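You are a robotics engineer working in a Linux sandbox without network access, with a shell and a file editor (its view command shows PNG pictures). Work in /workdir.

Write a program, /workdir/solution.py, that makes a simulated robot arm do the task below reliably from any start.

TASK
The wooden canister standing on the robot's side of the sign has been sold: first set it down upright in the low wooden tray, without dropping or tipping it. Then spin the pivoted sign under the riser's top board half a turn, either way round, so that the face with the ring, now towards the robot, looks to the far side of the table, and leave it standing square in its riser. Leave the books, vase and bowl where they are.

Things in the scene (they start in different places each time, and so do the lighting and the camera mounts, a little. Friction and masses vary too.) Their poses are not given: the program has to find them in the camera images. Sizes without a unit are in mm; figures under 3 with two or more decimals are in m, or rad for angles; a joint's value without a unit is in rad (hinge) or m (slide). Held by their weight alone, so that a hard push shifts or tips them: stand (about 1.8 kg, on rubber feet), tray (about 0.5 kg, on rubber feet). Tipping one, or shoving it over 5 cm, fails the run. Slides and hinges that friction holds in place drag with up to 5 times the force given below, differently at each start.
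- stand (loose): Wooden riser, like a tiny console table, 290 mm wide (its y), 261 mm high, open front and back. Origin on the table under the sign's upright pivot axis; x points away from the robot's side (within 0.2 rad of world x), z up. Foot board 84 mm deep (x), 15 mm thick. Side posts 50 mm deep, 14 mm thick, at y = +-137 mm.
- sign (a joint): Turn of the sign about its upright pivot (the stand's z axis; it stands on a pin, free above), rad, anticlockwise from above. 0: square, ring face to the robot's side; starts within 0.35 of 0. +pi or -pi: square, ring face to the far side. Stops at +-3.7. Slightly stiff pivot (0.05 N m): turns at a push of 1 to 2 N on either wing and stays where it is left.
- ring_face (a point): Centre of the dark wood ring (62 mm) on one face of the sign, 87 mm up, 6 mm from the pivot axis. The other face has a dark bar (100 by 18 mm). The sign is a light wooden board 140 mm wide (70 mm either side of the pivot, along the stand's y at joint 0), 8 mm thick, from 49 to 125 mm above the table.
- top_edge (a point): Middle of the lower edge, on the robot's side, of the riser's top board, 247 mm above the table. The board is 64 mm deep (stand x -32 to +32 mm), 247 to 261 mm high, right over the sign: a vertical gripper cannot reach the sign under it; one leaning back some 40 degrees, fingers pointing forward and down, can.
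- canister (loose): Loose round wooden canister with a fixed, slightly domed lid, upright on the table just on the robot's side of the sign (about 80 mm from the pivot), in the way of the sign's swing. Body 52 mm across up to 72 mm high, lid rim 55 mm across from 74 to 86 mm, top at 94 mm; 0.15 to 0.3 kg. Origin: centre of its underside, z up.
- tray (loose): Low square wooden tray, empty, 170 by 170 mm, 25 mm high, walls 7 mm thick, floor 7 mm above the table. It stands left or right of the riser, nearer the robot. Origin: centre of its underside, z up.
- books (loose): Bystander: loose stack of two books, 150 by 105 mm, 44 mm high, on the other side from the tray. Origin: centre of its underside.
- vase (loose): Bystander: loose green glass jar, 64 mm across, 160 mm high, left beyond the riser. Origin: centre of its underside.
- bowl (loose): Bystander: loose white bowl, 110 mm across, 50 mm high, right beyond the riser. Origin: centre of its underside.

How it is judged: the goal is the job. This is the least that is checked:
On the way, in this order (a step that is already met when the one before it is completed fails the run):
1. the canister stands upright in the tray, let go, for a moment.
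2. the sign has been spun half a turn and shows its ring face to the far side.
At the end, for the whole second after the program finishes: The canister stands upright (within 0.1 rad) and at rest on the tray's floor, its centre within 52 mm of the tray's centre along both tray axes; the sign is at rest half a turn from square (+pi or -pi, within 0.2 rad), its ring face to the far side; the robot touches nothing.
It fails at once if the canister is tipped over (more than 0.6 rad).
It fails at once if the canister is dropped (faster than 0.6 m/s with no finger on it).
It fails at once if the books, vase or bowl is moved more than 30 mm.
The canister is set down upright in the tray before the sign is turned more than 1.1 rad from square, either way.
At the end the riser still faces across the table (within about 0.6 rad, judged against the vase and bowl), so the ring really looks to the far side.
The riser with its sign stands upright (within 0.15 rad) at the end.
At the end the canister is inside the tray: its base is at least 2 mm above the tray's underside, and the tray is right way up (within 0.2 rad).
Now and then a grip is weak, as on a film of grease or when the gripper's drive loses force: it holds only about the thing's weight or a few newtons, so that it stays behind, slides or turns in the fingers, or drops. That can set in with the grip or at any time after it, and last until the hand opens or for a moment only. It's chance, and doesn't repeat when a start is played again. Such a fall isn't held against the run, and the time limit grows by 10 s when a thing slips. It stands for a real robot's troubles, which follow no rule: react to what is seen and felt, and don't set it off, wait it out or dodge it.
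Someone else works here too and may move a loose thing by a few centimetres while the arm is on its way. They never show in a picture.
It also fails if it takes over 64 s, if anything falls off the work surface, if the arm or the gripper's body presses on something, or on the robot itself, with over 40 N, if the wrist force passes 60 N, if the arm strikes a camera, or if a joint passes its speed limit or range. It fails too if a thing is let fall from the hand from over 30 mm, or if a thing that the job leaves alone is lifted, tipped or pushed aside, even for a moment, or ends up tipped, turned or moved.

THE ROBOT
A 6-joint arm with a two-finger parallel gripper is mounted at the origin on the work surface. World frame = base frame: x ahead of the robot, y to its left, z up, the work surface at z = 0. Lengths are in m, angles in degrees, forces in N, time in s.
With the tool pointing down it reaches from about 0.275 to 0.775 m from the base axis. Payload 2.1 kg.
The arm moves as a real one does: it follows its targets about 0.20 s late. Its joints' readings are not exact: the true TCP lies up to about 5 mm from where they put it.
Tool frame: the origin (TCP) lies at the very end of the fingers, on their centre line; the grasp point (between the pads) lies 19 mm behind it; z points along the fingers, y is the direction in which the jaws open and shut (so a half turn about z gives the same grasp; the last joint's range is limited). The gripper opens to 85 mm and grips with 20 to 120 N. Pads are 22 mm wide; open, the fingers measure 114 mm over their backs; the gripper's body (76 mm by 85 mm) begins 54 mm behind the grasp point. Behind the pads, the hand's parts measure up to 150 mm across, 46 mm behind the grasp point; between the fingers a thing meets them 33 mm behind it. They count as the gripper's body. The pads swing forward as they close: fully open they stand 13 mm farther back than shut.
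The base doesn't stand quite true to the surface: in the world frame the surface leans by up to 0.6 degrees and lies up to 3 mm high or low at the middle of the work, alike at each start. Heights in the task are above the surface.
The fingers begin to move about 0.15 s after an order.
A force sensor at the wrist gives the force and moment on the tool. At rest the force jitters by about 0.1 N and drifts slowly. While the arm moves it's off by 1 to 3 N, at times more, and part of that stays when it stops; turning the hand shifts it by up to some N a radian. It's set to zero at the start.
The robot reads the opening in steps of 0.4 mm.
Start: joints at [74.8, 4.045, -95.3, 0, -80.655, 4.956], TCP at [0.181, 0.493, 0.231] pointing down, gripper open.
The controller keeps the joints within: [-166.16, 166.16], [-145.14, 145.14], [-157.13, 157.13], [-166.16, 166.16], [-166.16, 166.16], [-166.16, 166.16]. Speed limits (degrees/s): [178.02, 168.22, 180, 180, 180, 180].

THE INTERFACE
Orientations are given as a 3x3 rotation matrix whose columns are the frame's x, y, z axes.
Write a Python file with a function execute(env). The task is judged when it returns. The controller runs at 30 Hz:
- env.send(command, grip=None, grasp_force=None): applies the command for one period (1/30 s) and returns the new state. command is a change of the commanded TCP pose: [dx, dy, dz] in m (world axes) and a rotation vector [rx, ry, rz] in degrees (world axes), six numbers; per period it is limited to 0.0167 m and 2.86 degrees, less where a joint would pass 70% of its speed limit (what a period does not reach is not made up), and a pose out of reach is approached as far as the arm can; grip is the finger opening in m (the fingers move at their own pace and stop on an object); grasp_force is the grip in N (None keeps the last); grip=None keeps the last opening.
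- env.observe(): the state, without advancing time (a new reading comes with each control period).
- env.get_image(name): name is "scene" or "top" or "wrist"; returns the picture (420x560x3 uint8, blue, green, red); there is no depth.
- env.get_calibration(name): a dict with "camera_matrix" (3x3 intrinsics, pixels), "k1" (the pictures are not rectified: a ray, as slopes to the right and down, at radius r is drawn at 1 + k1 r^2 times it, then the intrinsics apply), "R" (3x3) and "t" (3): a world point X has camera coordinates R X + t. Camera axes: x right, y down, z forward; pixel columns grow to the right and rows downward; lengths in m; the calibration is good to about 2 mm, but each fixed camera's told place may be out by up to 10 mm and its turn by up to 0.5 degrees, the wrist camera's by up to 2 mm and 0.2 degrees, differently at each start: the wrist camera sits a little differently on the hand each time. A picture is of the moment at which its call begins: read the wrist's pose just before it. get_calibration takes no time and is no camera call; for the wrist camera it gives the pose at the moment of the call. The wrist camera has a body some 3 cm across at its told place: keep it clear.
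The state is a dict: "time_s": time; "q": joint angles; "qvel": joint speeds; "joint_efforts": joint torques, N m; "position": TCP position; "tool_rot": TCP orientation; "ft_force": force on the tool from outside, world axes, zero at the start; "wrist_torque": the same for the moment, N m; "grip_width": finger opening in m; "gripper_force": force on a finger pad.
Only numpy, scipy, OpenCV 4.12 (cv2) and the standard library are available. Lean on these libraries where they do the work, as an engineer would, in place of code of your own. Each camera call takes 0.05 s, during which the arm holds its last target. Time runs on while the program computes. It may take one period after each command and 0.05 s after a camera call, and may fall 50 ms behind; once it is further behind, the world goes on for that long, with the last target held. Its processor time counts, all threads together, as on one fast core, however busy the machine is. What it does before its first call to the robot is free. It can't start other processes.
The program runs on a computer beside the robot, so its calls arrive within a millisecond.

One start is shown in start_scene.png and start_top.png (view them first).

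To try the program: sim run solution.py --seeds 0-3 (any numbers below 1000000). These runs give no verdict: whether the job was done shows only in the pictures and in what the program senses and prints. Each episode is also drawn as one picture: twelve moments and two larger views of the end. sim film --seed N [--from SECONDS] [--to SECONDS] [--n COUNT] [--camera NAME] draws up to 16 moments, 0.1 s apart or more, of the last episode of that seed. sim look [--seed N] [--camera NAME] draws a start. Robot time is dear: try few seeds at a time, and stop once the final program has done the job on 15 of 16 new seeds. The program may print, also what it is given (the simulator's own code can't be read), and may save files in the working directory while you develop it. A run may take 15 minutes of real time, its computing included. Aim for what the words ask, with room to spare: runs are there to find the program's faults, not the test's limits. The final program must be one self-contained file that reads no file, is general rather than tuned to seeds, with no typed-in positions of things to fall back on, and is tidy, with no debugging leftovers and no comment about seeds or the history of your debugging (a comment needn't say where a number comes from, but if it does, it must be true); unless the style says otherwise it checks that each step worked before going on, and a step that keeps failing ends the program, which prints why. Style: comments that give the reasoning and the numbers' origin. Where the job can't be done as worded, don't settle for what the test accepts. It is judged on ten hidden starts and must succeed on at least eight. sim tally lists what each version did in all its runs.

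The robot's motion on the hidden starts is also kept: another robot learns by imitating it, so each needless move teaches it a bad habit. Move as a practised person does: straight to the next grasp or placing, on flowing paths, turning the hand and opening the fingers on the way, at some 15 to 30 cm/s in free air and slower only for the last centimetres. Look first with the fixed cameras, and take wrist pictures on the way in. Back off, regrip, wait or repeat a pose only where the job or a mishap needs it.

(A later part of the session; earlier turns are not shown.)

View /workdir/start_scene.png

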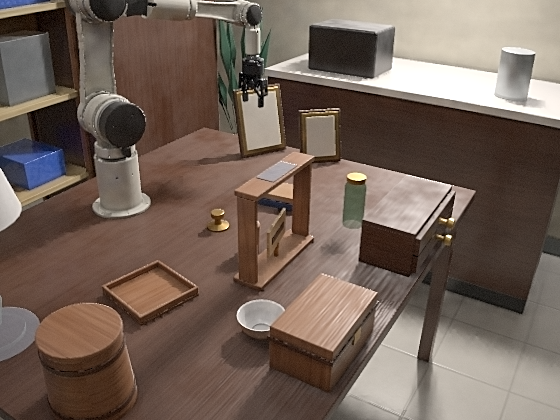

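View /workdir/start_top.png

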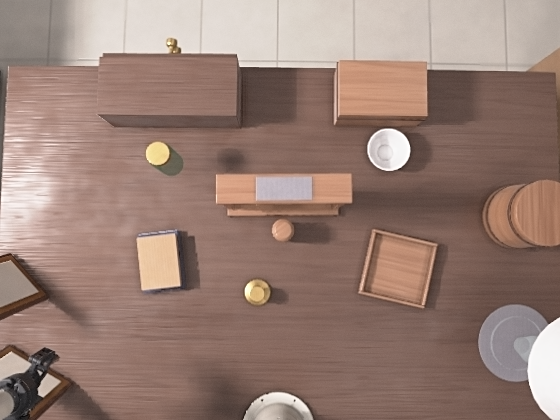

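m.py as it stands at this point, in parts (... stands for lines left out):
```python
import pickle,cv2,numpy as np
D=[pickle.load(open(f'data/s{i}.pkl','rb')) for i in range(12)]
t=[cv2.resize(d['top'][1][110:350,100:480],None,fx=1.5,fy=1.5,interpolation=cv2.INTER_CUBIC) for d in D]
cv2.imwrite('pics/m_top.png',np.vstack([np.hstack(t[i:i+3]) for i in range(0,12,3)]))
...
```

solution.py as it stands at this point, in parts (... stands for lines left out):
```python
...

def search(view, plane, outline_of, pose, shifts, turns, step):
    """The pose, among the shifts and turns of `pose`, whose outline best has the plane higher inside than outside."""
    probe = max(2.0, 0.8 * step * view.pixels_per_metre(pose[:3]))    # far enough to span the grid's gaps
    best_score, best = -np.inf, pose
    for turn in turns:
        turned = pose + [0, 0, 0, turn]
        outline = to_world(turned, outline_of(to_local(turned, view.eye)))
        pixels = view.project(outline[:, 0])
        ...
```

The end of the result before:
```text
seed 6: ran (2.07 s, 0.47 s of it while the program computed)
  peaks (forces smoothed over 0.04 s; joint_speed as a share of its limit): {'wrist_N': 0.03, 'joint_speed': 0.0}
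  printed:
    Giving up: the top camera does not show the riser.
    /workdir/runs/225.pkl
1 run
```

```bash
cd /workdir; python3 - <<'E'
s=open('solution.py').read()
a='''    best_score, best = -np.inf, pose
'''
s=s.replace(a,a+'''    pose, shifts = pose + np.r_[shifts.mean(0), 0], shifts - shifts.mean(0)    # one outline serves all shifts
''')
a='''    probe = max(2.0, 0.8 * step * view.pixels_per_metre(pose[:3]))    # far enough to span the grid's gaps
'''
s=s.replace(a,'').replace("    for turn in turns:\n",a+"    for turn in turns:\n")
open('solution.py','w').write(s)
E
cat > t2.py <<'E'
import solution as S,pickle,numpy as np
np.set_printoptions(precision=3,suppress=True)
for i in range(12):
    d=pickle.load(open(f'data/s{i}.pkl','rb'))
    class E:
        observe=lambda s:d['s']; get_calibration=lambda s,n:d[n][0]; get_image=lambda s,n:d[n][1]
    J=S.Job(E()); J.survey(); print(J.riser,J.canister,J.tray)
E
python3 t2.py && cat solution.py wrap.py > dev.py && sim run dev.py --seeds 6 && python3 show.py runs/$(ls -t runs|head -1) 0 20
```

```text
[ 0.615 -0.019  0.001 -0.197] [0.541 0.015 0.001 0.004] [ 0.466 -0.306  0.    -0.304]
[0.595 0.048 0.    0.181] [ 0.515  0.032  0.    -0.003] [0.436 0.307 0.    0.02 ]
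[ 0.596 -0.016  0.    -0.167] [ 0.519  0.008  0.    -0.054] [ 0.446 -0.295  0.    -0.209]
[ 0.578 -0.028  0.     0.032] [ 0.494 -0.032  0.     0.012] [ 0.437 -0.305  0.     0.01 ]
[ 0.621  0.001 -0.    -0.178] [ 0.541  0.011 -0.    -0.001] [ 0.459  0.304 -0.    -0.021]
[ 0.619  0.023 -0.    -0.097] [ 0.534  0.028 -0.     0.002] [ 0.434 -0.287  0.    -0.163]
[ 0.6   -0.017  0.    -0.044] [ 0.524 -0.007  0.    -0.001] [ 0.409 -0.295  0.     0.215]
[ 0.607  0.028 -0.    -0.107] [ 0.527  0.053 -0.    -0.004] [ 0.456  0.299 -0.    -0.126]
[0.592 0.032 0.    0.108] [ 0.515  0.021  0.    -0.008] [ 0.421 -0.31   0.    -0.148]
[ 0.634 -0.014  0.     0.102] [ 0.553 -0.005  0.     0.004] [ 0.42  -0.288  0.    -0.268]
[ 0.627 -0.025  0.    -0.142] [ 0.546 -0.025  0.    -0.031] [ 0.437  0.314  0.    -0.102]
[ 0.569 -0.002  0.    -0.186] [ 0.49   0.032  0.    -0.037] [0.455 0.304 0.    0.011]
seed 6: ran (17.03 s, 0.13 s of it while the program computed)
  peaks (forces smoothed over 0.04 s; joint_speed as a share of its limit): {'wrist_N': 14.07, 'joint_speed': 0.58}
  printed:
    False 3.141592653589793 ring
    /workdir/runs/1485.pkl
seed 6 drawn, picture: /workdir/pics/film_15_6.png
1 run
0 0.0 riser_outline [ 0.5999 -0.0166  0.0004 -0.0446] 0.9924
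0 0.0 canister_outline [ 0.5239 -0.0075  0.0003 -0.0041] 1.0
0 0.0 tray_outline [0.4223 0.3244 0.     0.2392] 0.4625
0 0.0 tray_outline [ 0.4093 -0.2948  0.0003  0.2159] 1.0
0 0.0 >pick_up 0.05
1 2.25 canister_outline [ 0.5249 -0.0009 -0.0012 -0.0041] 0.8471
1 2.25 locate_riser_and_sign [ 0.5986 -0.0096  0.0014 -0.0407] -0.0453 0.0
2 2.5 canister_outline [ 0.5248 -0.0013 -0.0023 -0.004 ] 1.0
2 2.5 locate_riser_and_sign [ 0.6001 -0.0097 -0.0021 -0.039 ] -0.0354 0.9595
3 2.75 canister_outline [ 0.5246 -0.0015 -0.0024 -0.0041] 0.9765
3 2.75 locate_riser_and_sign [ 0.5999 -0.0103 -0.0025 -0.041 ] -0.0294 0.7843
4 3.0 canister_outline [ 0.5247 -0.0023 -0.0027 -0.0041] 0.9302
4 3.0 locate_riser_and_sign [ 0.6003 -0.0102 -0.0019 -0.0399] -0.0439 0.8515
4 3.0 >carry 3.95
5 5.52 tray_outline [ 0.4093 -0.2888  0.0003  0.2159] 0.0
6 5.77 tray_outline [ 0.4087 -0.2852  0.0004  0.22  ] 0.9545
7 6.02 tray_outline [ 0.4079 -0.2861  0.0004  0.2217] 1.0
7 6.02 >set_down 6.07
7 6.02 >let_go 7.03
7 6.02 >push_first_wing 7.7
7 6.02 >sweep_second_wing 10.5
8 11.2 locate_riser_and_sign [ 0.6014 -0.0009 -0.0007 -0.0442] 0.9861 0.1667
9 11.48 locate_riser_and_sign [ 0.6006 -0.0015 -0.0002 -0.0441] 1.0851 0.5098
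10 11.77 locate_riser_and_sign [ 0.6001 -0.0029  0.0001 -0.049 ] 0.9441 0.619
10 11.77 >leave_sign 14.15
11 15.58 locate_riser_and_sign [ 0.5965 -0.0006  0.0007 -0.0744] 3.5703 0.3562
11 15.58 face_shown ring
[ -29.3311  -36.7077 -146.6472  -34.4378  -80.6558 -123.4559] [ 74.8013   5.669  -95.3245  26.2626  -9.3889  11.1644]
0.25 [180.8 492.7 231. ] v   1 [ 2.3 -4.2 -0.6] [ 0.1 -0.1  0. ] 85.4 0.0
0.28 [180.8 492.7 231.1] v   2 [ 2.  -3.6 -0.5] [-0.2  0.1 -0.1] 85.4 0.0
0.32 [180.9 492.5 231.1] v   7 [ 2.7 -4.8 -0.7] [-0.3  0.3  0.1] 85.4 0.0
0.35 [181.3 491.8 230.8] v  26 [ 3.4 -5.9 -0.8] [-0.1  0.9  0.2] 85.1 0.0
0.38 [182.2 490.2 230.2] v  57 [ 3.9 -6.8 -1. ] [-0.3  1.2  0.1] 85.1 0.0
0.42 [183.5 487.5 229.5] v  91 [ 4.2 -7.4 -1.1] [-0.9  1.3  0.1] 85.1 0.0
0.45 [185.4 483.9 228.7] v 125 [ 4.4 -7.7 -1.1] [-0.4  0.4  0.3] 85.1 0.0
0.48 [187.9 479.5 228. ] v 155 [ 4.4 -7.8 -1.1] [-0.5  0.4 -0.5] 85.1 0.0
0.52 [190.9 474.3 227.3] v 182 [ 4.4 -7.8 -1.1] [-0.4  0.4  0.3] 85.1 0.0
0.55 [194.3 468.3 226.6] v 206 [ 4.4 -7.8 -1.1] [ 0.3  0.9 -0.1] 85.1 0.0
0.58 [198.1 461.9 226. ] v 225 [ 4.4 -7.8 -1.1] [0.7 0.7 0.4] 85.1 0.0
0.62 [202.1 455.  225.3] v 239 [ 4.4 -7.8 -1.2] [ 0.8 -0.   0.6] 85.1 0.0
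0.65 [206.3 447.8 224.6] v 250 [ 4.4 -7.8 -1.2] [ 0.5  0.2 -0.1] 85.1 0.0
0.68 [210.5 440.5 223.8] v 257 [ 4.4 -7.7 -1.2] [0.9 0.1 0.3] 85.1 0.0
0.72 [214.9 433.  223. ] v 260 [ 4.4 -7.7 -1.2] [1.2 0.2 1.1] 85.1 0.0
0.75 [219.2 425.5 222.1] v 264 [ 4.4 -7.7 -1.2] [-0.1 -0.4  1.9] 85.1 0.0
0.78 [223.6 417.9 221.1] v 266 [ 4.4 -7.7 -1.2] [-0.2 -0.6  1.5] 85.1 0.0
0.82 [228.1 410.2 220.1] v 266 [ 4.4 -7.7 -1.2] [ 0.1 -0.2  0.6] 85.1 0.0
0.85 [232.5 402.5 219. ] v 268 [ 4.4 -7.7 -1.2] [ 1.  -0.2  0.8] 85.1 0.0
0.88 [236.9 394.8 217.8] v 269 [ 4.5 -7.7 -1.2] [ 1.5 -0.5  1.1] 85.1 0.0
0.92 [241.3 387.1 216.7] v 268 [ 4.5 -7.7 -1.2] [ 1.4 -0.4  0.3] 85.1 0.0
0.95 [245.8 379.4 215.5] v 270 [ 4.5 -7.7 -1.2] [1.1 0.6 0. ] 85.1 0.0
0.98 [250.2 371.7 214.3] v 270 [ 4.5 -7.7 -1.2] [ 0.7 -0.2  0.7] 85.1 0.0
1.02 [254.6 364.  213.1] v 269 [ 4.5 -7.7 -1.3] [ 1.3 -0.3  0.8] 85.1 0.0
1.05 [259.1 356.3 211.8] v 270 [ 4.5 -7.7 -1.3] [ 1.8 -0.6  0.6] 85.1 0.0
1.08 [263.5 348.6 210.6] v 270 [ 4.5 -7.7 -1.3] [ 1.6 -0.6  0.2] 85.1 0.0
1.12 [268.  340.9 209.4] v 269 [ 4.5 -7.7 -1.3] [ 2.  -0.7  1.1] 85.1 0.0
1.15 [272.5 333.2 208.1] v 270 [ 4.5 -7.7 -1.3] [ 3.3 -0.7  1.5] 85.1 0.0
1.18 [276.9 325.5 206.8] v 270 [ 4.5 -7.7 -1.3] [ 2.1 -0.4  1.7] 85.1 0.0
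1.22 [281.4 317.8 205.6] v 269 [ 4.5 -7.7 -1.3] [ 2.6 -0.8  1.2] 85.1 0.0
1.25 [285.9 310.1 204.3] v 270 [ 4.5 -7.7 -1.3] [ 3.  -1.6  1.4] 85.1 0.0
1.28 [290.4 302.5 203. ] v 270 [ 4.5 -7.7 -1.3] [ 2.8 -1.8  1.4] 85.1 0.0
1.32 [294.9 294.8 201.7] v 268 [ 4.5 -7.7 -1.4] [ 2.6 -0.9  1.4] 85.1 0.0
1.35 [299.4 287.1 200.4] v 270 [ 4.5 -7.7 -1.4] [ 2.9 -1.2  1.2] 85.1 0.0
1.38 [303.9 279.5 199. ] v 269 [ 4.5 -7.6 -1.4] [ 2.6 -1.8  1. ] 85.1 0.0
1.42 [308.4 271.9 197.7] v 269 [ 4.5 -7.6 -1.4] [ 2.  -1.   1.5] 85.1 0.0
1.45 [312.9 264.2 196.3] v 269 [ 4.6 -7.6 -1.4] [ 3.2 -1.1  1.4] 85.1 0.0
1.48 [317.5 256.6 195. ] v 270 [ 4.6 -7.6 -1.4] [ 2.3 -1.5  1.5] 85.1 0.0
1.52 [322.  249.  193.6] v 269 [ 4.6 -7.6 -1.5] [ 2.4 -2.5  2.1] 85.1 0.0
1.55 [326.5 241.4 192.2] v 269 [ 4.6 -7.6 -1.5] [ 3.5 -2.2  2.6] 85.1 0.0
1.58 [331.1 233.7 190.8] v 270 [ 4.6 -7.6 -1.5] [ 2.5 -2.3  2.2] 85.1 0.0
1.62 [335.7 226.2 189.4] v 268 [ 4.6 -7.6 -1.5] [ 1.6 -2.4  2. ] 85.1 0.0
1.65 [340.3 218.6 187.9] v 270 [ 4.6 -7.6 -1.5] [ 2.1 -1.9  1.9] 85.1 0.0
1.68 [344.9 211.  186.5] v 270 [ 4.6 -7.6 -1.6] [ 2.3 -2.3  1.3] 85.1 0.0
1.72 [349.4 203.4 185. ] v 269 [ 4.6 -7.5 -1.6] [ 2.1 -1.9  1.4] 85.1 0.0
1.75 [354.1 195.8 183.5] v 270 [ 4.6 -7.5 -1.6] [ 2.4 -2.2  1.1] 85.1 0.0
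1.78 [358.7 188.2 182. ] v 270 [ 4.7 -7.5 -1.6] [ 2.6 -1.4  1.9] 85.1 0.0
1.82 [363.3 180.7 180.5] v 269 [ 4.7 -7.5 -1.7] [ 2.6 -2.2  1.5] 85.1 0.0
1.85 [367.9 173.1 178.9] v 270 [ 4.7 -7.5 -1.7] [ 2.7 -2.5  2.3] 85.1 0.0
1.88 [372.6 165.6 177.3] v 270 [ 4.7 -7.5 -1.7] [ 2.1 -2.3  2. ] 85.1 0.0
1.92 [377.3 158.1 175.8] v 269 [ 4.7 -7.5 -1.8] [ 3.1 -2.2  1.9] 85.1 0.0
1.95 [381.9 150.6 174.1] v 270 [ 4.7 -7.4 -1.8] [ 2.7 -2.7  1.2] 85.1 0.0
1.98 [386.6 143.1 172.5] v 271 [ 4.8 -7.4 -1.9] [ 2.7 -2.8  1.6] 85.1 0.0
2.02 [391.3 135.6 170.8] v 269 [ 4.8 -7.3 -1.9] [ 3.3 -2.5  1.5] 85.1 0.0
2.05 [396.1 128.1 169.2] v 270 [ 4.7 -7.3 -1.9] [ 2.5 -2.8  1.8] 85.1 0.0
2.08 [400.9 120.7 167.7] v 270 [ 4.7 -7.1 -2. ] [ 2.5 -2.7  2.3] 85.1 0.0
2.12 [405.7 113.3 166.1] v 268 [ 4.7 -7.  -2. ] [ 2.8 -3.2  1.9] 85.1 0.0
2.15 [410.4 105.9 164.4] v 269 [ 4.6 -6.8 -2. ] [ 3.3 -3.   2.3] 85.1 0.0
2.18 [415.2  98.6 162.6] v 268 [ 4.5 -6.6 -2. ] [ 3.6 -3.2  1.3] 85.1 0.0
2.22 [419.9  91.3 160.7] v 265 [ 4.4 -6.3 -2. ] [ 4.1 -3.5  1.6] 85.1 0.0
2.25 [424.6  84.1 158.8] v 263 [ 4.3 -6.1 -2. ] [ 3.  -4.   2.4] 85.1 0.0
2.33 [435.7  67.  153.8] v 253 [  9.1 -12.3  -4.6] [ 3.9 -4.1  2.4] 85.1 0.0
2.37 [439.3  61.  151.7] v 218 [ 5.1 -6.3 -2.8] [ 2.8 -3.9  1.8] 85.1 0.0
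2.40 [442.8  55.6 150. ] v 200 [ 3.9 -4.2 -2.3] [ 2.6 -3.4  1.7] 85.1 0.0
2.43 [446.9  50.2 148.1] v 210 [ 3.9 -3.8 -2.4] [ 3.  -3.9  2.6] 85.1 0.0
2.47 [451.2  44.6 146. ] v 220 [ 3.8 -3.4 -2.5] [ 3.2 -3.6  3.3] 85.1 0.0
2.50 [455.5  38.9 143.7] v 226 [ 3.8 -3.1 -2.6] [ 3.6 -4.9  3.2] 85.1 0.0
2.58 [465.6  26.2 137.5] v 209 [ 9.  -6.9 -7.1] [ 3.9 -4.9  3.3] 85.1 0.0
2.62 [468.9  22.1 134.9] v 175 [ 3.3 -2.4 -3.1] [ 3.5 -4.8  3.3] 85.1 0.0
2.65 [472.1  18.7 132.5] v 159 [ 3.1 -2.1 -3.2] [ 2.6 -4.8  3.3] 85.1 0.0
2.68 [476.   15.6 130.2] v 163 [ 2.9 -1.6 -3.2] [ 3.1 -4.1  2.8] 85.1 0.0
2.72 [480.1  12.5 127.8] v 170 [ 2.7 -1.1 -3.3] [ 3.8 -4.2  2.6] 85.1 0.0
2.75 [484.    9.5 125. ] v 172 [ 2.5 -0.6 -3.2] [ 3.4 -4.8  2.9] 85.1 0.0
2.83 [492.4   3.1 116.4] v 162 [ 5.5 -0.4 -7.7] [ 4.1 -5.1  3.3] 85.1 0.0
2.87 [494.7   1.3 112.9] v 137 [ 2.   0.1 -2.9] [ 3.  -4.9  2.5] 85.1 0.0
2.90 [497.1  -0.  109.9] v 122 [ 2.   0.1 -2.9] [ 2.6 -4.8  2.5] 85.1 0.0
2.93 [500.1  -0.9 107.2] v 124 [ 2.   0.1 -2.9] [ 2.8 -4.7  2.3] 85.1 0.0
2.97 [503.2  -1.5 104.6] v 122 [ 2.   0.1 -2.9] [ 3.2 -5.   2.6] 85.1 0.0
3.00 [505.9  -1.8 101.8] v 119 [ 1.9  0.1 -2.8] [ 3.3 -4.6  2.8] 85.1 0.0
3.08 [511.4  -2.   94. ] v 114 [ 4.6  0.2 -6.7] [ 3.8 -4.1  2.9] 85.1 0.0
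3.12 [512.8  -2.   91. ] v 100 [ 1.8  0.1 -2.5] [ 3.2 -4.3  2.9] 85.1 0.0
3.15 [514.5  -1.9  88.5] v  91 [ 1.7  0.  -2.4] [ 2.7 -3.6  3.3] 85.1 0.0
3.18 [516.8  -1.8  86.3] v  96 [ 1.6  0.  -2.4] [ 3.5 -3.8  4.2] 85.1 0.0
3.22 [519.   -1.7  83.8] v  99 [ 1.6 -0.  -2.3] [ 3.7 -4.3  4.1] 85.1 0.0
3.25 [520.9  -1.6  81.1] v 101 [ 1.6 -0.  -2.2] [ 3.  -4.2  3.5] 85.1 0.0
3.28 [522.6  -1.6  78.2] v 100 [ 1.5  0.  -2.2] [ 3.2 -4.5  3.4] 85.1 0.0
3.32 [524.   -1.6  75.1] v 101 [ 1.4  0.  -2. ] [ 3.3 -4.3  3.2] 85.1 0.0
3.35 [525.3  -1.6  72.1] v  99 [ 1.2  0.1 -1.8] [ 3.2 -4.   3.2] 85.1 0.0
3.38 [526.7  -1.6  69.4] v  92 [ 1.   0.1 -1.5] [ 2.9 -4.5  3.1] 85.1 0.0
3.42 [528.2  -1.6  66.9] v  85 [ 0.8  0.1 -1.1] [ 2.9 -4.1  3.5] 85.1 0.0
3.45 [529.7  -1.6  64.7] v  80 [ 0.6  0.  -0.8] [ 3.1 -4.4  3.4] 85.1 0.0
3.48 [531.1  -1.5  62.7] v  74 [ 0.3  0.  -0.5] [ 3.3 -4.4  3.1] 85.1 0.0
3.52 [532.5  -1.5  61. ] v  67 [ 0.2  0.  -0.3] [ 3.6 -4.9  2.9] 85.1 0.0
3.55 [533.6  -1.4  59.4] v  58 [ 0.1  0.  -0.1] [ 3.4 -4.9  2.8] 85.1 0.0
3.58 [534.5  -1.4  58.1] v  49 [ 0.  0. -0.] [ 3.1 -4.7  3.3] 85.1 0.0
3.62 [535.2  -1.4  57. ] v  38 [ 0.  0. -0.] [ 3.3 -4.5  3.2] 85.1 0.0
3.65 [535.8  -1.3  56.2] v  28 [0. 0. 0.] [ 3.3 -4.6  2.9] 85.1 0.0
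3.68 [536.2  -1.3  55.8] v  19 [0. 0. 0.] [ 2.9 -4.3  3.1] 85.1 0.0
3.72 [536.6  -1.2  55.5] v  13 [0. 0. 0.] [ 3.1 -4.4  2.8] 83.7 0.0
3.75 [536.9  -1.2  55.5] v  10 [0. 0. 0.] [ 3.3 -4.6  3.1] 79.4 0.0
3.78 [537.2  -1.2  55.5] v   8 [0. 0. 0.] [ 2.9 -4.4  3.1] 75.1 0.0
3.82 [537.4  -1.2  55.6] v   7 [0. 0. 0.] [ 3.1 -4.6  3.3] 70.5 0.0
3.85 [537.6  -1.2  55.7] v   5 [0. 0. 0.] [ 3.  -4.4  3. ] 65.9 0.0
3.88 [537.7  -1.1  55.7] v   4 [0. 0. 0.] [ 3.1 -4.5  3.2] 60.9 0.0
3.92 [537.8  -1.1  55.7] v   2 [0. 0. 0.] [ 2.7 -4.   3.8] 56.2 0.5
3.95 [538.2  -1.1  56. ] v  16 [0. 0. 0.] [ 2.1 -3.2  5.9] 53.4 30.9
3.98 [538.3  -1.1  56. ] v   3 [0. 0. 0.] [ 3.4 -4.6  3.9] 53.4 31.7
4.02 [538.3  -1.1  56. ] v   1 [0.  0.  0.1] [ 2.9 -5.   7.7] 53.4 31.9
4.05 [538.4  -1.1  56. ] v   2 [0.  0.  0.4] [ 1.9 -4.7  7.9] 53.4 32.0
4.08 [538.4  -1.1  56. ] v   1 [0.  0.  0.8] [ 1.4 -4.6  9.1] 53.4 32.0
4.12 [538.4  -1.1  56. ] v   1 [0.  0.  1.3] [ 1.5 -4.6  8.7] 53.4 32.0
4.15 [538.4  -1.1  56. ] v   0 [0. 0. 2.] [ 1.7 -4.6  8.4] 53.4 32.0
4.18 [538.3  -1.1  56. ] v   3 [0.  0.  2.7] [ 2.7 -4.7  7.4] 53.4 31.8
4.22 [538.   -1.2  56.1] v  10 [0.  0.  3.3] [ 4.3 -4.3  3.2] 53.4 31.6
4.25 [537.2  -1.3  56.1] v  23 [0.  0.  3.8] [ 3.2 -4.3  0.1] 53.4 31.8
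4.28 [536.6  -1.4  56.7] v  27 [0.  0.  4.1] [ 3.  -4.  -0.1] 53.4 31.8
4.32 [536.2  -1.4  58.1] v  44 [-0.  -0.   4.2] [ 3.  -4.5  0.1] 53.4 31.8
4.35 [536.1  -1.4  60.4] v  68 [-0.1 -0.2  4.2] [ 3.  -3.9  0. ] 53.4 31.8
4.38 [536.3  -1.4  63.4] v  91 [-0.2 -0.6  3.9] [ 3.2 -4.2  0.3] 53.4 31.8
4.42 [536.6  -1.4  67.1] v 111 [-0.5 -1.2  3.4] [ 2.8 -4.   0.2] 53.4 31.8
4.45 [537.   -1.4  71.2] v 124 [-0.8 -2.1  2.8] [ 3.4 -3.5  0.4] 53.4 31.8
4.48 [537.3  -1.5  75.5] v 129 [-1.2 -3.1  2.2] [ 3.4 -4.3  0.6] 53.4 31.8
4.52 [537.5  -1.9  79.8] v 127 [-1.6 -4.2  1.5] [ 3.1 -4.4  1.1] 53.4 31.8
4.55 [537.5  -2.7  83.7] v 121 [-2.  -5.2  0.9] [ 3.  -3.8  1.4] 53.4 31.8
4.58 [537.2  -4.1  87.2] v 114 [-2.3 -6.   0.5] [ 3.1 -3.9  1.1] 53.4 31.8
4.62 [536.8  -6.1  90.5] v 116 [-2.5 -6.5  0.2] [ 3.6 -3.6  1.5] 53.4 31.8
4.65 [535.9  -9.   93.1] v 119 [-2.6 -6.8  0.1] [ 3.7 -3.5  1.8] 53.4 31.8
4.68 [534.5 -12.8  94.9] v 134 [-2.7 -6.8  0.1] [ 3.1 -3.9  1.9] 53.4 31.8
4.72 [532.6 -17.5  96. ] v 155 [-2.7 -6.8  0.1] [ 3.6 -3.5  1.7] 53.4 31.8
4.75 [530.3 -22.8  96.6] v 176 [-2.7 -6.8  0.1] [ 3.5 -4.3  1.6] 53.4 31.8
4.78 [527.7 -28.7  96.9] v 192 [-2.7 -6.8  0.1] [ 3.6 -4.4  1.5] 53.4 31.8
4.82 [525.1 -34.9  97.1] v 202 [-2.7 -6.8  0.1] [ 3.7 -4.2  1.3] 53.4 31.8
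4.85 [522.5 -41.4  97.3] v 209 [-2.7 -6.8  0.1] [ 3.3 -4.5  0.9] 53.4 31.8
4.88 [520.  -47.9  97.5] v 212 [-2.7 -6.8  0.1] [ 3.7 -4.3  0.6] 53.4 31.8
4.92 [517.4 -54.6  97.7] v 214 [-2.7 -6.8  0.1] [ 3.7 -4.6  0.7] 53.4 31.8
4.95 [514.8 -61.3  98. ] v 216 [-2.7 -6.8  0.1] [ 3.1 -4.6  0.9] 53.4 31.8
4.98 [512.2 -68.1  98.1] v 218 [-2.7 -6.8  0.1] [ 3.5 -5.1  0.3] 53.4 31.8
5.02 [509.6 -74.9  98.3] v 218 [-2.7 -6.8  0.1] [ 3.5 -4.5  1.4] 53.4 31.8
5.05 [507.  -81.7  98.5] v 219 [-2.7 -6.8  0.1] [ 3.  -5.2  1.3] 53.4 31.8
5.08 [504.4 -88.5  98.6] v 219 [-2.7 -6.8  0.1] [ 3.7 -5.5  0.8] 53.4 31.8
5.12 [501.7 -95.3  98.7] v 219 [-2.7 -6.8  0.1] [ 4.  -5.5  0.6] 53.4 31.8
5.15 [ 499.1 -102.2   98.8] v 221 [-2.7 -6.8  0.1] [ 3.6 -5.   0.4] 53.4 31.8
5.18 [ 496.4 -109.1   99. ] v 222 [-2.7 -6.8  0.1] [ 2.6 -5.9  0.5] 53.4 31.8
5.22 [ 493.8 -116.    99.1] v 221 [-2.7 -6.8  0.1] [ 2.6 -5.4  0.4] 53.4 31.8
5.25 [ 491.1 -122.8   99.2] v 220 [-2.7 -6.8  0.1] [ 2.7 -5.6  0.3] 53.4 31.8
5.28 [ 488.4 -129.6   99.3] v 220 [-2.7 -6.8  0.1] [ 3.2 -5.2  0.7] 53.4 31.8
5.32 [ 485.8 -136.5   99.4] v 220 [-2.7 -6.8  0.1] [ 3.6 -5.8  0.6] 53.4 31.8
5.35 [ 483.1 -143.3   99.5] v 220 [-2.7 -6.8  0.1] [ 3.7 -5.8  0.2] 53.4 31.8
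5.38 [ 480.4 -150.1   99.6] v 220 [-2.7 -6.8  0.1] [ 3.7 -5.9  0.6] 53.4 31.8
5.42 [ 477.8 -156.9   99.7] v 220 [-2.7 -6.8  0.1] [ 3.2 -6.4  0.5] 53.4 31.8
5.45 [ 475.1 -163.8   99.8] v 220 [-2.7 -6.8  0.1] [ 3.6 -6.1  1. ] 53.4 31.8
5.48 [ 472.4 -170.6   99.9] v 220 [-2.7 -6.8  0.1] [ 3.7 -6.5  1.3] 53.4 31.8
5.52 [ 469.8 -177.4  100. ] v 220 [-2.7 -6.8  0.1] [ 3.4 -6.   1.8] 53.4 31.8
5.60 [ 462.7 -194.2   99.8] v 219 [ -5.8 -14.9   0.2] [ 2.3 -7.1  1.1] 53.4 31.8
5.63 [ 460.1 -200.2   99.8] v 196 [-3.5 -9.   0.1] [ 3.1 -6.2  1.2] 53.4 31.8
5.67 [ 457.8 -205.9   99.9] v 183 [-2.6 -6.8  0.1] [ 2.9 -5.9  1.5] 53.4 31.8
5.70 [ 455.4 -212.1  100.1] v 200 [-2.6 -6.7  0.1] [ 2.6 -5.2  1.2] 53.4 31.8
5.73 [ 452.8 -219.   100.3] v 221 [-2.6 -6.6  0. ] [ 2.8 -6.   1.3] 53.4 31.8
5.77 [ 450.  -226.2  100.5] v 232 [-2.5 -6.4 -0.1] [ 2.1 -6.6  1.9] 53.4 31.8
5.85 [ 442.8 -244.1  100.6] v 232 [ -5.5 -13.8  -1.4] [ 2.  -7.9  1. ] 53.4 31.8
5.88 [ 440.3 -250.4  100.5] v 202 [-1.8 -4.1 -1.1] [ 2.7 -7.4  0.7] 53.4 31.8
5.92 [ 438.  -256.   100.4] v 183 [-1.6 -3.  -1.5] [ 2.6 -6.7  1.2] 53.4 31.8
5.95 [ 435.7 -261.8  100.2] v 186 [-1.3 -2.  -1.8] [ 2.9 -6.3  1.4] 53.4 31.8
< truncated lines 211-290 >
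...[ 2.9  4.3 -0.5] [ 3.4 -4.2  3.5] 0.0 0.0
8.70 [ 432.  -188.1  120.4] v 155 [ 2.9  4.2 -0.5] [ 3.2 -3.9  4. ] 0.0 0.0
8.73 [ 434.7 -183.7  119.8] v 156 [ 3.   4.2 -0.6] [ 3.  -3.5  3.5] 0.0 0.0
8.77 [ 437.5 -179.4  119.3] v 155 [ 3.   4.2 -0.6] [ 2.8 -3.3  3.3] 0.0 0.0
8.80 [ 440.4 -175.1  118.9] v 156 [ 3.   4.2 -0.7] [ 3.2 -3.   2.6] 0.0 0.0
8.83 [ 443.3 -170.8  118.4] v 156 [ 3.1  4.1 -0.7] [ 3.3 -2.9  3.1] 0.0 0.0
8.87 [ 446.2 -166.6  118. ] v 156 [ 3.1  4.1 -0.7] [ 2.9 -3.   3.4] 0.0 0.0
8.90 [ 449.2 -162.4  117.4] v 156 [ 3.1  4.1 -0.8] [ 2.4 -2.7  2.8] 0.0 0.0
8.93 [ 452.2 -158.1  116.8] v 157 [ 3.2  4.  -0.8] [ 2.3 -2.2  2.4] 0.0 0.0
8.97 [ 455.2 -153.9  116.2] v 156 [ 3.2  4.  -0.9] [ 3.1 -2.   2.6] 0.0 0.0
9.00 [ 458.3 -149.8  115.5] v 156 [ 3.3  3.9 -1. ] [ 2.9 -1.5  3.2] 0.0 0.0
9.03 [ 461.4 -145.6  114.9] v 156 [ 3.3  3.9 -1. ] [ 2.6 -1.9  3.1] 0.0 0.0
9.07 [ 464.5 -141.5  114.1] v 156 [ 3.3  3.8 -1.1] [ 2.6 -1.5  2.6] 0.0 0.0
9.10 [ 467.6 -137.5  113.3] v 156 [ 3.4  3.8 -1.2] [ 2.2 -1.2  2.4] 0.0 0.0
9.13 [ 470.8 -133.4  112.4] v 157 [ 3.4  3.7 -1.3] [ 1.9 -1.5  2.6] 0.0 0.0
9.17 [ 474.1 -129.5  111.5] v 156 [ 3.5  3.6 -1.3] [ 1.9 -1.3  2.9] 0.0 0.0
9.20 [ 477.4 -125.5  110.5] v 157 [ 3.6  3.5 -1.4] [ 1.9 -1.4  3.1] 0.0 0.0
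9.23 [ 480.7 -121.6  109.4] v 157 [ 3.6  3.4 -1.5] [ 1.7 -1.8  2.1] 0.0 0.0
9.27 [ 484.  -117.8  108.3] v 156 [ 3.7  3.3 -1.6] [ 1.6 -1.1  1.4] 0.0 0.0
9.30 [ 487.4 -114.1  107.1] v 157 [ 3.7  3.2 -1.8] [ 2.  -0.5  2.3] 0.0 0.0
9.33 [ 490.9 -110.4  105.8] v 157 [ 3.8  3.  -1.9] [ 2.1 -0.6  1.7] 0.0 0.0
9.37 [ 494.4 -106.8  104.4] v 156 [ 3.8  2.9 -2. ] [ 2.1 -0.3  1.7] 0.0 0.0
9.40 [ 498.  -103.3  103. ] v 156 [ 3.9  2.7 -2.2] [ 1.6 -0.3  1.5] 0.0 0.0
9.43 [501.6 -99.9 101.4] v 157 [ 3.9  2.4 -2.3] [1.  0.3 1.4] 0.0 0.0
9.47 [505.3 -96.6  99.7] v 156 [ 3.9  2.2 -2.4] [0.5 0.2 1.7] 0.0 0.0
9.50 [509.  -93.4  97.9] v 156 [ 3.9  1.9 -2.5] [ 0.4 -0.1  1.1] 0.0 0.0
9.53 [512.8 -90.5  96. ] v 155 [ 3.8  1.6 -2.6] [0.1 0.2 2.2] 0.0 0.0
9.57 [516.5 -87.7  93.9] v 153 [ 3.6  1.3 -2.6] [0.3 0.7 1.1] 0.0 0.0
9.60 [520.3 -85.2  91.7] v 152 [ 3.4  1.  -2.5] [-0.   0.4  1.5] 0.0 0.0
9.63 [524.1 -82.9  89.4] v 149 [ 3.3  0.7 -2.3] [-0.1  0.4  1. ] 0.0 0.0
9.67 [527.8 -80.9  86.9] v 146 [ 3.2  0.5 -2. ] [0.2 0.4 0.8] 0.0 0.0
9.70 [531.5 -79.   84.4] v 144 [ 3.2  0.3 -1.7] [-0.2  0.5  0.6] 0.0 0.0
9.73 [535.  -77.5  82. ] v 138 [ 3.2  0.1 -1.3] [-1.3  0.7  0.7] 0.0 0.0
9.77 [538.4 -76.4  79.5] v 130 [ 3.3  0.  -0.9] [-0.8  0.4  0.7] 0.0 0.0
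9.80 [541.8 -75.5  77.2] v 124 [ 3.4 -0.1 -0.5] [-0.3  0.4  1.2] 0.0 0.0
9.83 [545.  -74.9  75.1] v 117 [ 3.5 -0.1 -0.3] [-0.9  0.5  0.7] 0.0 0.0
9.87 [548.2 -74.5  73.3] v 111 [ 3.6 -0.1 -0.1] [-1.1  0.9  0.2] 0.0 0.0
9.90 [551.5 -74.3  71.9] v 106 [ 3.6 -0.1 -0. ] [-1.1  1.3  0.6] 0.0 0.0
9.93 [554.8 -74.3  70.8] v 105 [ 3.7 -0.1 -0. ] [-1.3  0.6  0.7] 0.0 0.0
9.97 [558.2 -74.4  70. ] v 104 [ 3.7 -0.1  0. ] [-1.3  0.6  0.3] 0.0 0.0
10.00 [561.7 -74.4  69.5] v 107 [ 3.7 -0.1  0. ] [-1.2  0.5  0.2] 0.0 0.0
10.03 [565.3 -74.5  69.2] v 108 [ 3.7 -0.   0. ] [-0.6  0.4  0.5] 0.0 0.0
10.07 [568.9 -74.5  69.1] v 109 [3.7 0.1 0. ] [-1.3  0.4  1. ] 0.0 0.0
10.10 [572.6 -74.6  69. ] v 110 [3.6 0.2 0. ] [-1.   0.7  1. ] 0.0 0.0
10.13 [576.2 -74.7  69. ] v 110 [3.6 0.4 0. ] [-0.8  0.6  1. ] 0.0 0.0
10.17 [579.9 -74.6  68.9] v 110 [3.6 0.6 0. ] [-0.9  0.6  0.9] 0.0 0.0
10.20 [583.6 -74.6  68.9] v 110 [3.5 0.8 0. ] [-0.9  0.2  0.6] 0.0 0.0
10.23 [587.2 -74.5  68.9] v 109 [3.5 1.  0. ] [-0.9  0.2  0.9] -0.0 0.1
10.27 [590.8 -74.3  68.8] v 107 [3.4 1.2 0. ] [-1.9 -0.5  0.8] -0.0 0.5
10.30 [594.4 -74.1  68.8] v 108 [3.3 1.5 0. ] [-1.8 -1.1  0.6] -0.0 0.5
10.33 [598.  -73.6  68.7] v 109 [3.2 1.7 0. ] [-2.2 -1.1  0.5] -0.0 0.6
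10.37 [601.6 -73.   68.8] v 111 [3.  1.9 0. ] [-2.6 -0.9  0.2] -0.0 0.6
10.40 [605.2 -72.1  68.8] v 111 [2.8 2.  0. ] [-2.4 -1.2  0.5] -0.0 0.6
10.43 [608.7 -71.   68.7] v 110 [2.5 2.  0. ] [-2.  -1.4  0.5] -0.0 0.6
10.47 [612.  -69.6  68.6] v 108 [2.2 1.9 0. ] [-1.7 -1.   0.9] -0.0 0.6
10.50 [615.2 -68.1  68.5] v 106 [1.7 1.6 0. ] [-1.6 -0.9  1.1] -0.0 0.6
10.53 [618.2 -66.4  68.4] v 103 [1.3 1.3 0. ] [-1.  -0.9  0.6] -0.0 0.7
10.57 [620.9 -64.6  68.4] v  98 [0.7 1.  0. ] [-1.1 -1.7  0.9] -0.0 0.7
10.60 [623.4 -62.8  68.3] v  93 [0.  0.8 0. ] [-1.1 -1.6  1. ] -0.0 0.7
10.63 [625.6 -61.   68.2] v  84 [-0.8  0.8  0. ] [-1.  -1.7  0.9] -0.0 0.7
10.67 [627.4 -59.4  68.2] v  72 [-1.7  1.   0. ] [-0.8 -1.6  0.7] -0.0 0.7
10.70 [628.7 -58.   68.1] v  58 [-2.7  1.4  0. ] [-0.4 -1.6  1. ] -0.0 0.7
10.73 [629.4 -56.7  68. ] v  44 [-3.7  1.9  0. ] [-0.4 -1.6  0.5] -0.0 0.7
10.77 [629.7 -55.6  68. ] v  34 [-4.5  2.3  0. ] [-0.6 -1.6  0.5] -0.0 0.7
10.80 [629.2 -54.5  68. ] v  35 [-5.2  2.7  0. ] [-0.2 -1.6  0.6] -0.0 0.6
10.83 [627.8 -53.3  67.8] v  57 [-5.6  2.9  0. ] [ 0.1 -1.1  0.8] -0.0 0.3
10.87 [625.4 -51.8  67.5] v  86 [-5.9  3.   0. ] [0.  0.1 0.8] -0.0 0.0
10.90 [622.1 -50.   67.3] v 111 [-5.9  3.1  0. ] [-0.1 -0.4  1.1] -0.0 0.0
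10.93 [618.3 -47.9  67.2] v 132 [-5.9  3.1  0. ] [-0.8  0.   0.7] -0.0 0.0
10.97 [613.9 -45.5  67.3] v 150 [-5.9  3.1  0. ] [-0.4 -0.2  0.7] -0.0 0.0
11.00 [609.1 -42.9  67.4] v 164 [-5.9  3.1  0. ] [-0.4  0.2  1.3] -0.0 0.0
11.03 [603.9 -40.2  67.6] v 175 [-5.9  3.1  0. ] [-1.3  0.5  1.3] -0.0 0.0
11.07 [598.6 -37.3  67.9] v 181 [-5.9  3.1  0. ] [-1.1  0.6  0.8] -0.0 0.0
11.10 [593.1 -34.4  68.2] v 188 [-5.9  3.1  0. ] [-1.   0.5  0.9] -0.0 0.0
11.13 [587.5 -31.3  68.4] v 191 [-5.9  3.1  0. ] [-0.7  0.1  1.2] -0.0 0.0
11.17 [581.8 -28.3  68.5] v 194 [-5.9  3.1  0. ] [0.3 0.4 1. ] -0.0 0.0
11.20 [576.  -25.3  68.7] v 196 [-5.9  3.   0. ] [0.1 0.2 0.6] -0.0 0.0
11.28 [561.5 -17.7  68.8] v 197 [-13.3   7.8   0. ] [-1.9  0.3  0.9] -0.0 0.0
11.32 [556.3 -14.8  69. ] v 176 [-4.2  3.4  0. ] [-1.6  0.7  0.4] -0.0 0.0
11.35 [551.8 -12.3  69.3] v 155 [-3.3  3.6  0. ] [-0.8  0.7  0.7] -0.0 0.0
11.38 [547.4  -9.8  69.5] v 153 [-2.3  3.9  0. ] [-0.8  0.5  0.8] -0.0 0.0
11.42 [542.8  -7.1  69.4] v 160 [-1.4  4.3  0. ] [-1.   0.6  0.5] -0.0 0.0
11.45 [538.3  -4.1  69.4] v 161 [-0.7  4.5  0. ] [-1.3  0.2  0.6] -0.0 0.0
11.48 [534.4  -0.9  69.4] v 153 [-0.2  4.8  0. ] [-1.5  0.1  1.1] -0.0 0.0
11.57 [527.7   8.4  69.9] v 137 [ 0.6 12.2  0. ] [-1.4  0.2  1. ] -0.0 0.0
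11.60 [526.1  12.1  70. ] v 123 [0.7 4.7 0. ] [-1.5  0.5  0.8] -0.0 0.0
11.63 [524.9  15.6  70. ] v 109 [1.2 4.4 0. ] [-1.2 -0.   0.6] -0.0 0.0
11.67 [524.3  18.9  70. ] v 102 [1.8 3.9 0. ] [-0.6 -0.1  1. ] -0.0 0.0
11.70 [524.1  22.5  70.1] v 108 [2.5 3.3 0. ] [-0.5  0.3  0.6] -0.0 0.0
11.73 [524.3  26.3  70.2] v 114 [3.2 2.6 0. ] [-1.   0.6  0.4] -0.0 0.0
11.77 [524.9  30.2  70.3] v 120 [3.8 1.9 0. ] [-0.6  0.4  0.9] -0.0 0.0
11.85 [528.   39.4  69.9] v 116 [11.   1.9  0. ] [-0.3  0.8  1.1] -0.0 0.0
11.88 [529.7  42.2  69.5] v 100 [ 4.1 -0.3  0. ] [-1.5  0.8  1.1] -0.0 0.0
11.92 [531.8  44.6  69.3] v  95 [ 3.4 -0.8  0. ] [-1.3  0.6  0.6] -0.0 0.0
11.95 [535.   46.5  69.5] v 111 [ 2.5 -1.4  0. ] [-1.6  0.3  0.5] -0.0 0.0
11.98 [538.9  47.9  69.7] v 125 [ 1.5 -1.9  0. ] [-1.4  0.6  1.2] -0.0 0.0
12.02 [542.9  48.9  69.7] v 121 [ 0.5 -2.4  0. ] [-1.   0.8  1.2] -0.0 0.0
12.05 [546.4  49.2  69.3] v 108 [-0.3 -2.8  0. ] [-0.8  0.9  0.7] -0.0 0.0
12.08 [549.4  48.9  68.8] v  91 [-0.9 -3.1  0. ] [-5.7  3.6  3.5] -0.0 3.1
12.12 [551.9  48.5  68.5] v  78 [-1.2 -3.3  0. ] [-9.3  8.7 10.3] -0.0 5.9
12.15 [553.9  47.4  68.4] v  67 [-1.4 -3.4  0. ] [-8.4  9.  10.8] -0.0 5.8
12.18 [555.1  45.6  68.4] v  65 [-1.4 -3.4  0. ] [-7.   9.5  9.9] -0.0 5.4
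12.22 [555.6  43.2  68.4] v  72 [-1.4 -3.4  0. ] [-7.1  9.   9.4] -0.0 5.2
12.25 [555.5  40.5  68.4] v  82 [-1.4 -3.4  0. ] [-7.5  8.3  9.7] -0.0 5.3
12.28 [555.   37.6  68.3] v  88 [-1.3 -3.4  0. ] [-8.1  8.4  9.6] -0.0 5.5
12.32 [554.4  34.5  68.4] v  95 [-1.2 -3.4  0. ] [-7.6  8.1  7.6] -0.0 5.2
12.35 [553.6  31.1  68.6] v 104 [-1.1 -3.5  0. ] [-6.4  6.   5.6] -0.0 4.3
12.38 [552.5  27.7  68.6] v 109 [-1.  -3.5  0. ] [-6.7  5.8  4.3] -0.0 4.1
12.42 [551.4  24.2  68.6] v 110 [-0.8 -3.5  0. ] [-7.5  5.9  4. ] -0.0 4.1
12.45 [550.2  20.6  68.6] v 112 [-0.6 -3.6  0. ] [-7.7  5.6  3.9] -0.0 4.2
12.48 [549.   17.1  68.6] v 111 [-0.4 -3.6  0. ] [-7.7  5.6  4. ] -0.0 4.2
12.52 [547.8  13.6  68.4] v 112 [-0.2 -3.6  0. ] [-8.   4.9  5. ] -0.0 4.2
12.55 [546.6  10.   68.2] v 113 [ 0.1 -3.6  0. ] [-10.2   5.2   7.8] -0.0 5.2
12.58 [545.6   6.4  68.1] v 112 [ 0.3 -3.6  0. ] [-10.9   4.4   8.3] -0.0 5.3
12.62 [544.9   2.8  68.1] v 110 [ 0.5 -3.6  0. ] [-10.3   3.2   8.1] -0.0 5.1
12.65 [544.4  -0.8  68.1] v 110 [ 0.7 -3.6  0. ] [-10.6   3.4   7.7] -0.0 4.9
12.68 [544.2  -4.4  68.1] v 110 [ 0.9 -3.5  0. ] [-11.    3.1   7. ] -0.0 4.9
12.72 [544.1  -8.1  68.1] v 109 [ 1.  -3.5  0. ] [-10.7   3.    5.6] -0.0 4.7
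12.75 [544.2 -11.7  68.2] v 109 [ 1.1 -3.5  0. ] [-10.3   2.    4.5] -0.0 4.4
12.78 [544.5 -15.3  68.3] v 109 [ 1.2 -3.4  0. ] [-9.9  1.5  4.2] -0.0 4.3
12.82 [545.  -18.9  68.3] v 109 [ 1.4 -3.4  0. ] [-10.1   1.4   4. ] -0.0 4.3
12.85 [545.6 -22.5  68.2] v 109 [ 1.5 -3.3  0. ] [-10.2   0.6   3.6] -0.0 4.3
12.88 [546.4 -26.   68.2] v 109 [ 1.7 -3.2  0. ] [-10.1   0.2   4.1] -0.0 4.2
12.92 [547.4 -29.5  68.2] v 109 [ 1.8 -3.1  0. ] [-9.6 -0.3  3.7] -0.0 4.2
12.95 [548.5 -33.   68.1] v 109 [ 2. -3.  0.] [-9.2 -0.7  3.6] -0.0 4.1
12.98 [549.8 -36.4  68.1] v 109 [ 2.2 -2.9  0. ] [-9.2 -1.2  2.8] -0.0 4.1
13.02 [551.2 -39.7  68.1] v 108 [ 2.4 -2.7  0. ] [-8.6 -1.4  2.1] -0.0 4.0
13.05 [552.8 -43.   68.1] v 109 [ 2.5 -2.6  0. ] [-8.1 -1.8  1.9] -0.0 3.9
13.08 [554.5 -46.2  68.1] v 109 [ 2.7 -2.4  0. ] [-7.7 -2.4  1.8] -0.0 3.7
13.12 [556.4 -49.2  68.1] v 108 [ 2.8 -2.3  0. ] [-7.9 -2.3  1.7] -0.0 3.6
13.15 [558.6 -52.2  68.1] v 109 [ 3.  -2.1  0. ] [-3.4  1.  -1.3] -0.0 0.7
13.18 [561.2 -54.9  68.4] v 114 [ 3.1 -1.9  0. ] [-2.3  0.8 -0.1] -0.0 0.6
13.22 [563.8 -57.6  68.7] v 112 [ 3.1 -1.7  0. ] [-2.5  0.5 -0.2] -0.0 0.7
13.25 [566.5 -60.   68.8] v 108 [ 2.9 -1.5  0. ] [-3.1 -0.1 -0.6] -0.0 0.7
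13.28 [569.2 -62.3  68.8] v 108 [ 2.6 -1.2  0. ] [-2.3 -0.2  0.1] -0.0 0.5
13.32 [572.1 -64.4  68.9] v 107 [ 2.2 -1.   0. ] [-2.2 -0.3  0. ] -0.0 0.5
13.35 [574.9 -66.4  68.9] v 105 [ 1.7 -0.7  0. ] [-2.3 -0.2  0.3] -0.0 0.5
13.38 [577.7 -68.2  68.8] v 100 [ 1.2 -0.5  0. ] [-2.2 -0.   0.6] -0.0 0.5
13.42 [580.3 -69.8  68.7] v  92 [ 0.7 -0.3  0. ] [-2.5 -0.1  0.8] -0.0 0.5
13.45 [582.8 -71.2  68.6] v  83 [ 0.4 -0.1  0. ] [-2.  -0.2  0.8] -0.0 0.5
13.48 [584.9 -72.2  68.5] v  71 [ 0.1 -0.   0. ] [-2.1  0.5  1.3] -0.0 0.5
13.52 [586.6 -73.1  68.4] v  58 [ 0. -0.  0.] [-1.7  0.5  0.9] -0.0 0.5
13.55 [588.  -73.7  68.2] v  45 [ 0. -0.  0.] [-2.   0.3  1.1] -0.0 0.4
13.58 [589.  -74.1  68.2] v  33 [0. 0. 0.] [-1.9  0.4  1.4] -0.0 0.4
13.62 [589.7 -74.3  68.1] v  23 [0. 0. 0.] [-1.9  0.3  1.2] -0.0 0.4
13.65 [590.2 -74.5  68.1] v  16 [0. 0. 0.] [-1.9 -0.   1. ] -0.0 0.5
13.68 [590.6 -74.6  68.2] v  11 [0. 0. 0.] [-2.1 -0.3  0.7] -0.0 0.5
13.72 [590.8 -74.6  68.3] v   8 [0. 0. 0.] [-2.1 -0.3  0.4] -0.0 0.5
13.75 [591.  -74.7  68.4] v   6 [0. 0. 0.] [-1.9  0.1  0.4] -0.0 0.5
13.78 [591.2 -74.7  68.5] v   6 [0. 0. 0.] [-2.1  0.1  0.1] -0.0 0.4
13.82 [591.3 -74.8  68.5] v   4 [0. 0. 0.] [-2.   0.6  0.2] -0.0 0.4
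13.85 [591.4 -74.8  68.6] v   3 [0. 0. 0.] [-2.1  0.5 -0.1] -0.0 0.4
13.88 [591.5 -74.8  68.6] v   4 [0. 0. 0.] [-1.8  0.3  0. ] -0.0 0.4
13.92 [591.5 -74.9  68.6] v   2 [0. 0. 0.] [-2.1  0.4 -0. ] -0.0 0.4
13.95 [591.6 -74.9  68.6] v   3 [0. 0. 0.] [-2.2  0.6  0. ] -0.0 0.4
13.98 [591.6 -75.   68.5] v   2 [0. 0. 0.] [-1.9  0.6  0.1] -0.0 0.4
14.02 [591.7 -75.   68.5] v   2 [0. 0. 0.] [-2.   0.5  0.1] -0.0 0.4
14.05 [591.7 -75.   68.5] v   1 [0. 0. 0.] [-1.8  0.7  0.2] -0.0 0.4
14.08 [591.7 -75.1  68.5] v   1 [0. 0. 0.] [-1.9  0.5  0.2] -0.0 0.4
14.12 [591.7 -75.1  68.5] v   2 [0. 0. 0.] [-1.8  0.7  0.5] -0.0 0.4
14.15 [591.7 -75.1  68.4] v   2 [0. 0. 0.] [-1.8  0.8  0.5] -0.0 0.4
14.18 [591.8 -75.1  68.4] v   1 [-0. -0.  0.] [-1.8  1.   0.4] -0.0 0.4
14.22 [591.7 -75.1  68.4] v   1 [-0.1 -0.   0.1] [-1.7  1.1  0.7] -0.0 0.4
14.25 [591.8 -75.2  68.4] v   1 [-0.3 -0.   0.4] [-1.7  0.8  0.6] -0.0 0.4
14.28 [591.8 -75.2  68.4] v   0 [-0.7 -0.   0.8] [-1.8  1.1  0.3] -0.0 0.4
14.32 [591.7 -75.2  68.4] v   1 [-1.2 -0.1  1.4] [-1.6  1.   0.4] -0.0 0.4
14.35 [591.7 -75.2  68.4] v   2 [-1.8 -0.1  2.1] [-1.4  0.7  0.5] -0.0 0.3
14.38 [591.6 -75.2  68.6] v   8 [-2.4 -0.1  2.8] [-1.1  0.8  0.2] -0.0 0.1
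14.42 [591.1 -75.3  69.1] v  19 [-2.9 -0.2  3.5] [-0.8  0.8  0.1] -0.0 0.0
14.45 [590.2 -75.4  69.8] v  36 [-3.4 -0.2  4. ] [-0.7  1.   0. ] -0.0 0.0
14.48 [588.7 -75.4  70.9] v  56 [-3.7 -0.2  4.4] [-0.1  0.6  0.1] -0.0 0.0
14.52 [586.7 -75.5  72.6] v  78 [-3.8 -0.2  4.5] [-0.6  0.7  0.4] -0.0 0.0
14.55 [584.4 -75.5  75. ] v 100 [-3.8 -0.2  4.6] [-0.5  0.5  0.1] -0.0 0.0
14.58 [581.8 -75.6  78.1] v 121 [-3.9 -0.2  4.6] [-0.1  0.5  0.2] -0.0 0.0
14.62 [579.  -75.8  81.7] v 138 [-3.8 -0.2  4.6] [-0.6  0.6 -0.2] -0.0 0.0
14.65 [575.9 -75.9  85.8] v 153 [-3.8 -0.2  4.5] [-0.5  0.2  0.3] -0.0 0.0
14.68 [572.8 -76.1  90.2] v 164 [-3.6 -0.2  4.3] [-0.4  0.1  0.7] -0.0 0.0
14.72 [569.4 -76.3  94.8] v 170 [-3.3 -0.2  3.9] [-0.2  0.5  0.3] -0.0 0.0
14.75 [566.  -76.5  99.5] v 174 [-2.8 -0.2  3.4] [-1.1  0.4  0.5] -0.0 0.0
14.78 [562.5 -76.7 104.2] v 174 [-2.3 -0.1  2.7] [-1.4  0.9  0.4] -0.0 0.0
14.82 [559.2 -76.9 108.8] v 171 [-1.7 -0.1  2. ] [-1.3  0.5  0.6] -0.0 0.0
14.85 [556.  -77.2 113.2] v 164 [-1.1 -0.1  1.3] [-1.4  0.4  0.7] -0.0 0.0
14.88 [553.1 -77.4 117.3] v 151 [-0.6 -0.   0.7] [-1.1  0.6  0.8] -0.0 0.0
14.92 [550.6 -77.6 121. ] v 134 [-0.3 -0.   0.3] [-1.8  0.2  1. ] -0.0 0.0
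14.95 [548.4 -77.8 124.1] v 114 [-0.1 -0.   0.1] [-1.5  0.   0.9] -0.0 0.0
14.98 [546.7 -78.  126.6] v  92 [-0. -0.  0.] [-1.5  0.2  1.1] -0.0 0.0
15.02 [545.3 -78.2 128.4] v  69 [0. 0. 0.] [-1.5  0.5  1.4] -0.0 0.0
15.05 [544.2 -78.2 129.6] v  48 [0. 0. 0.] [-1.2  0.2  1.1] -0.0 0.0
15.08 [543.3 -78.3 130.1] v  30 [0. 0. 0.] [-0.9  0.4  1.3] -0.0 0.0
15.12 [542.6 -78.3 130.1] v  22 [0. 0. 0.] [-0.7  0.5  0.9] -0.0 0.0
15.15 [541.9 -78.3 129.8] v  21 [0. 0. 0.] [-0.7  0.7  0.8] -0.0 0.0
15.18 [541.4 -78.3 129.3] v  20 [0. 0. 0.] [-0.8  0.5  0.5] -0.0 0.0
15.22 [541.  -78.2 128.9] v  17 [0. 0. 0.] [-0.5  0.5  0.6] -0.0 0.0
15.25 [540.7 -78.2 128.6] v  12 [0. 0. 0.] [-0.7  0.5  0.6] -0.0 0.0
15.28 [540.5 -78.2 128.5] v   8 [0. 0. 0.] [-0.9  0.7  0.5] -0.0 0.0
15.32 [540.4 -78.2 128.4] v   4 [0. 0. 0.] [-0.7  0.5  0.7] -0.0 0.0
15.35 [540.3 -78.2 128.4] v   2 [0. 0. 0.] [-0.9  0.4  0.8] -0.0 0.0
15.38 [540.3 -78.2 128.6] v   4 [0. 0. 0.] [-0.8  0.8  0.6] -0.0 0.0
15.42 [540.3 -78.2 128.7] v   4 [0. 0. 0.] [-0.7  0.7  0.8] -0.0 0.0
15.45 [540.3 -78.2 128.8] v   4 [0. 0. 0.] [-0.9  0.5  0.6] -0.0 0.0
15.48 [540.3 -78.2 129. ] v   4 [0. 0. 0.] [-1.   0.6  0.6] -0.0 0.0
15.52 [540.3 -78.2 129.1] v   3 [0. 0. 0.] [-0.7  0.4  0.8] -0.0 0.0
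15.55 [540.4 -78.2 129.2] v   3 [0. 0. 0.] [-0.7  0.4  0.3] -0.0 0.0
15.58 [540.4 -78.2 129.3] v   3 [0. 0. 0.] [-0.9  0.8  0.7] -0.0 0.0
```

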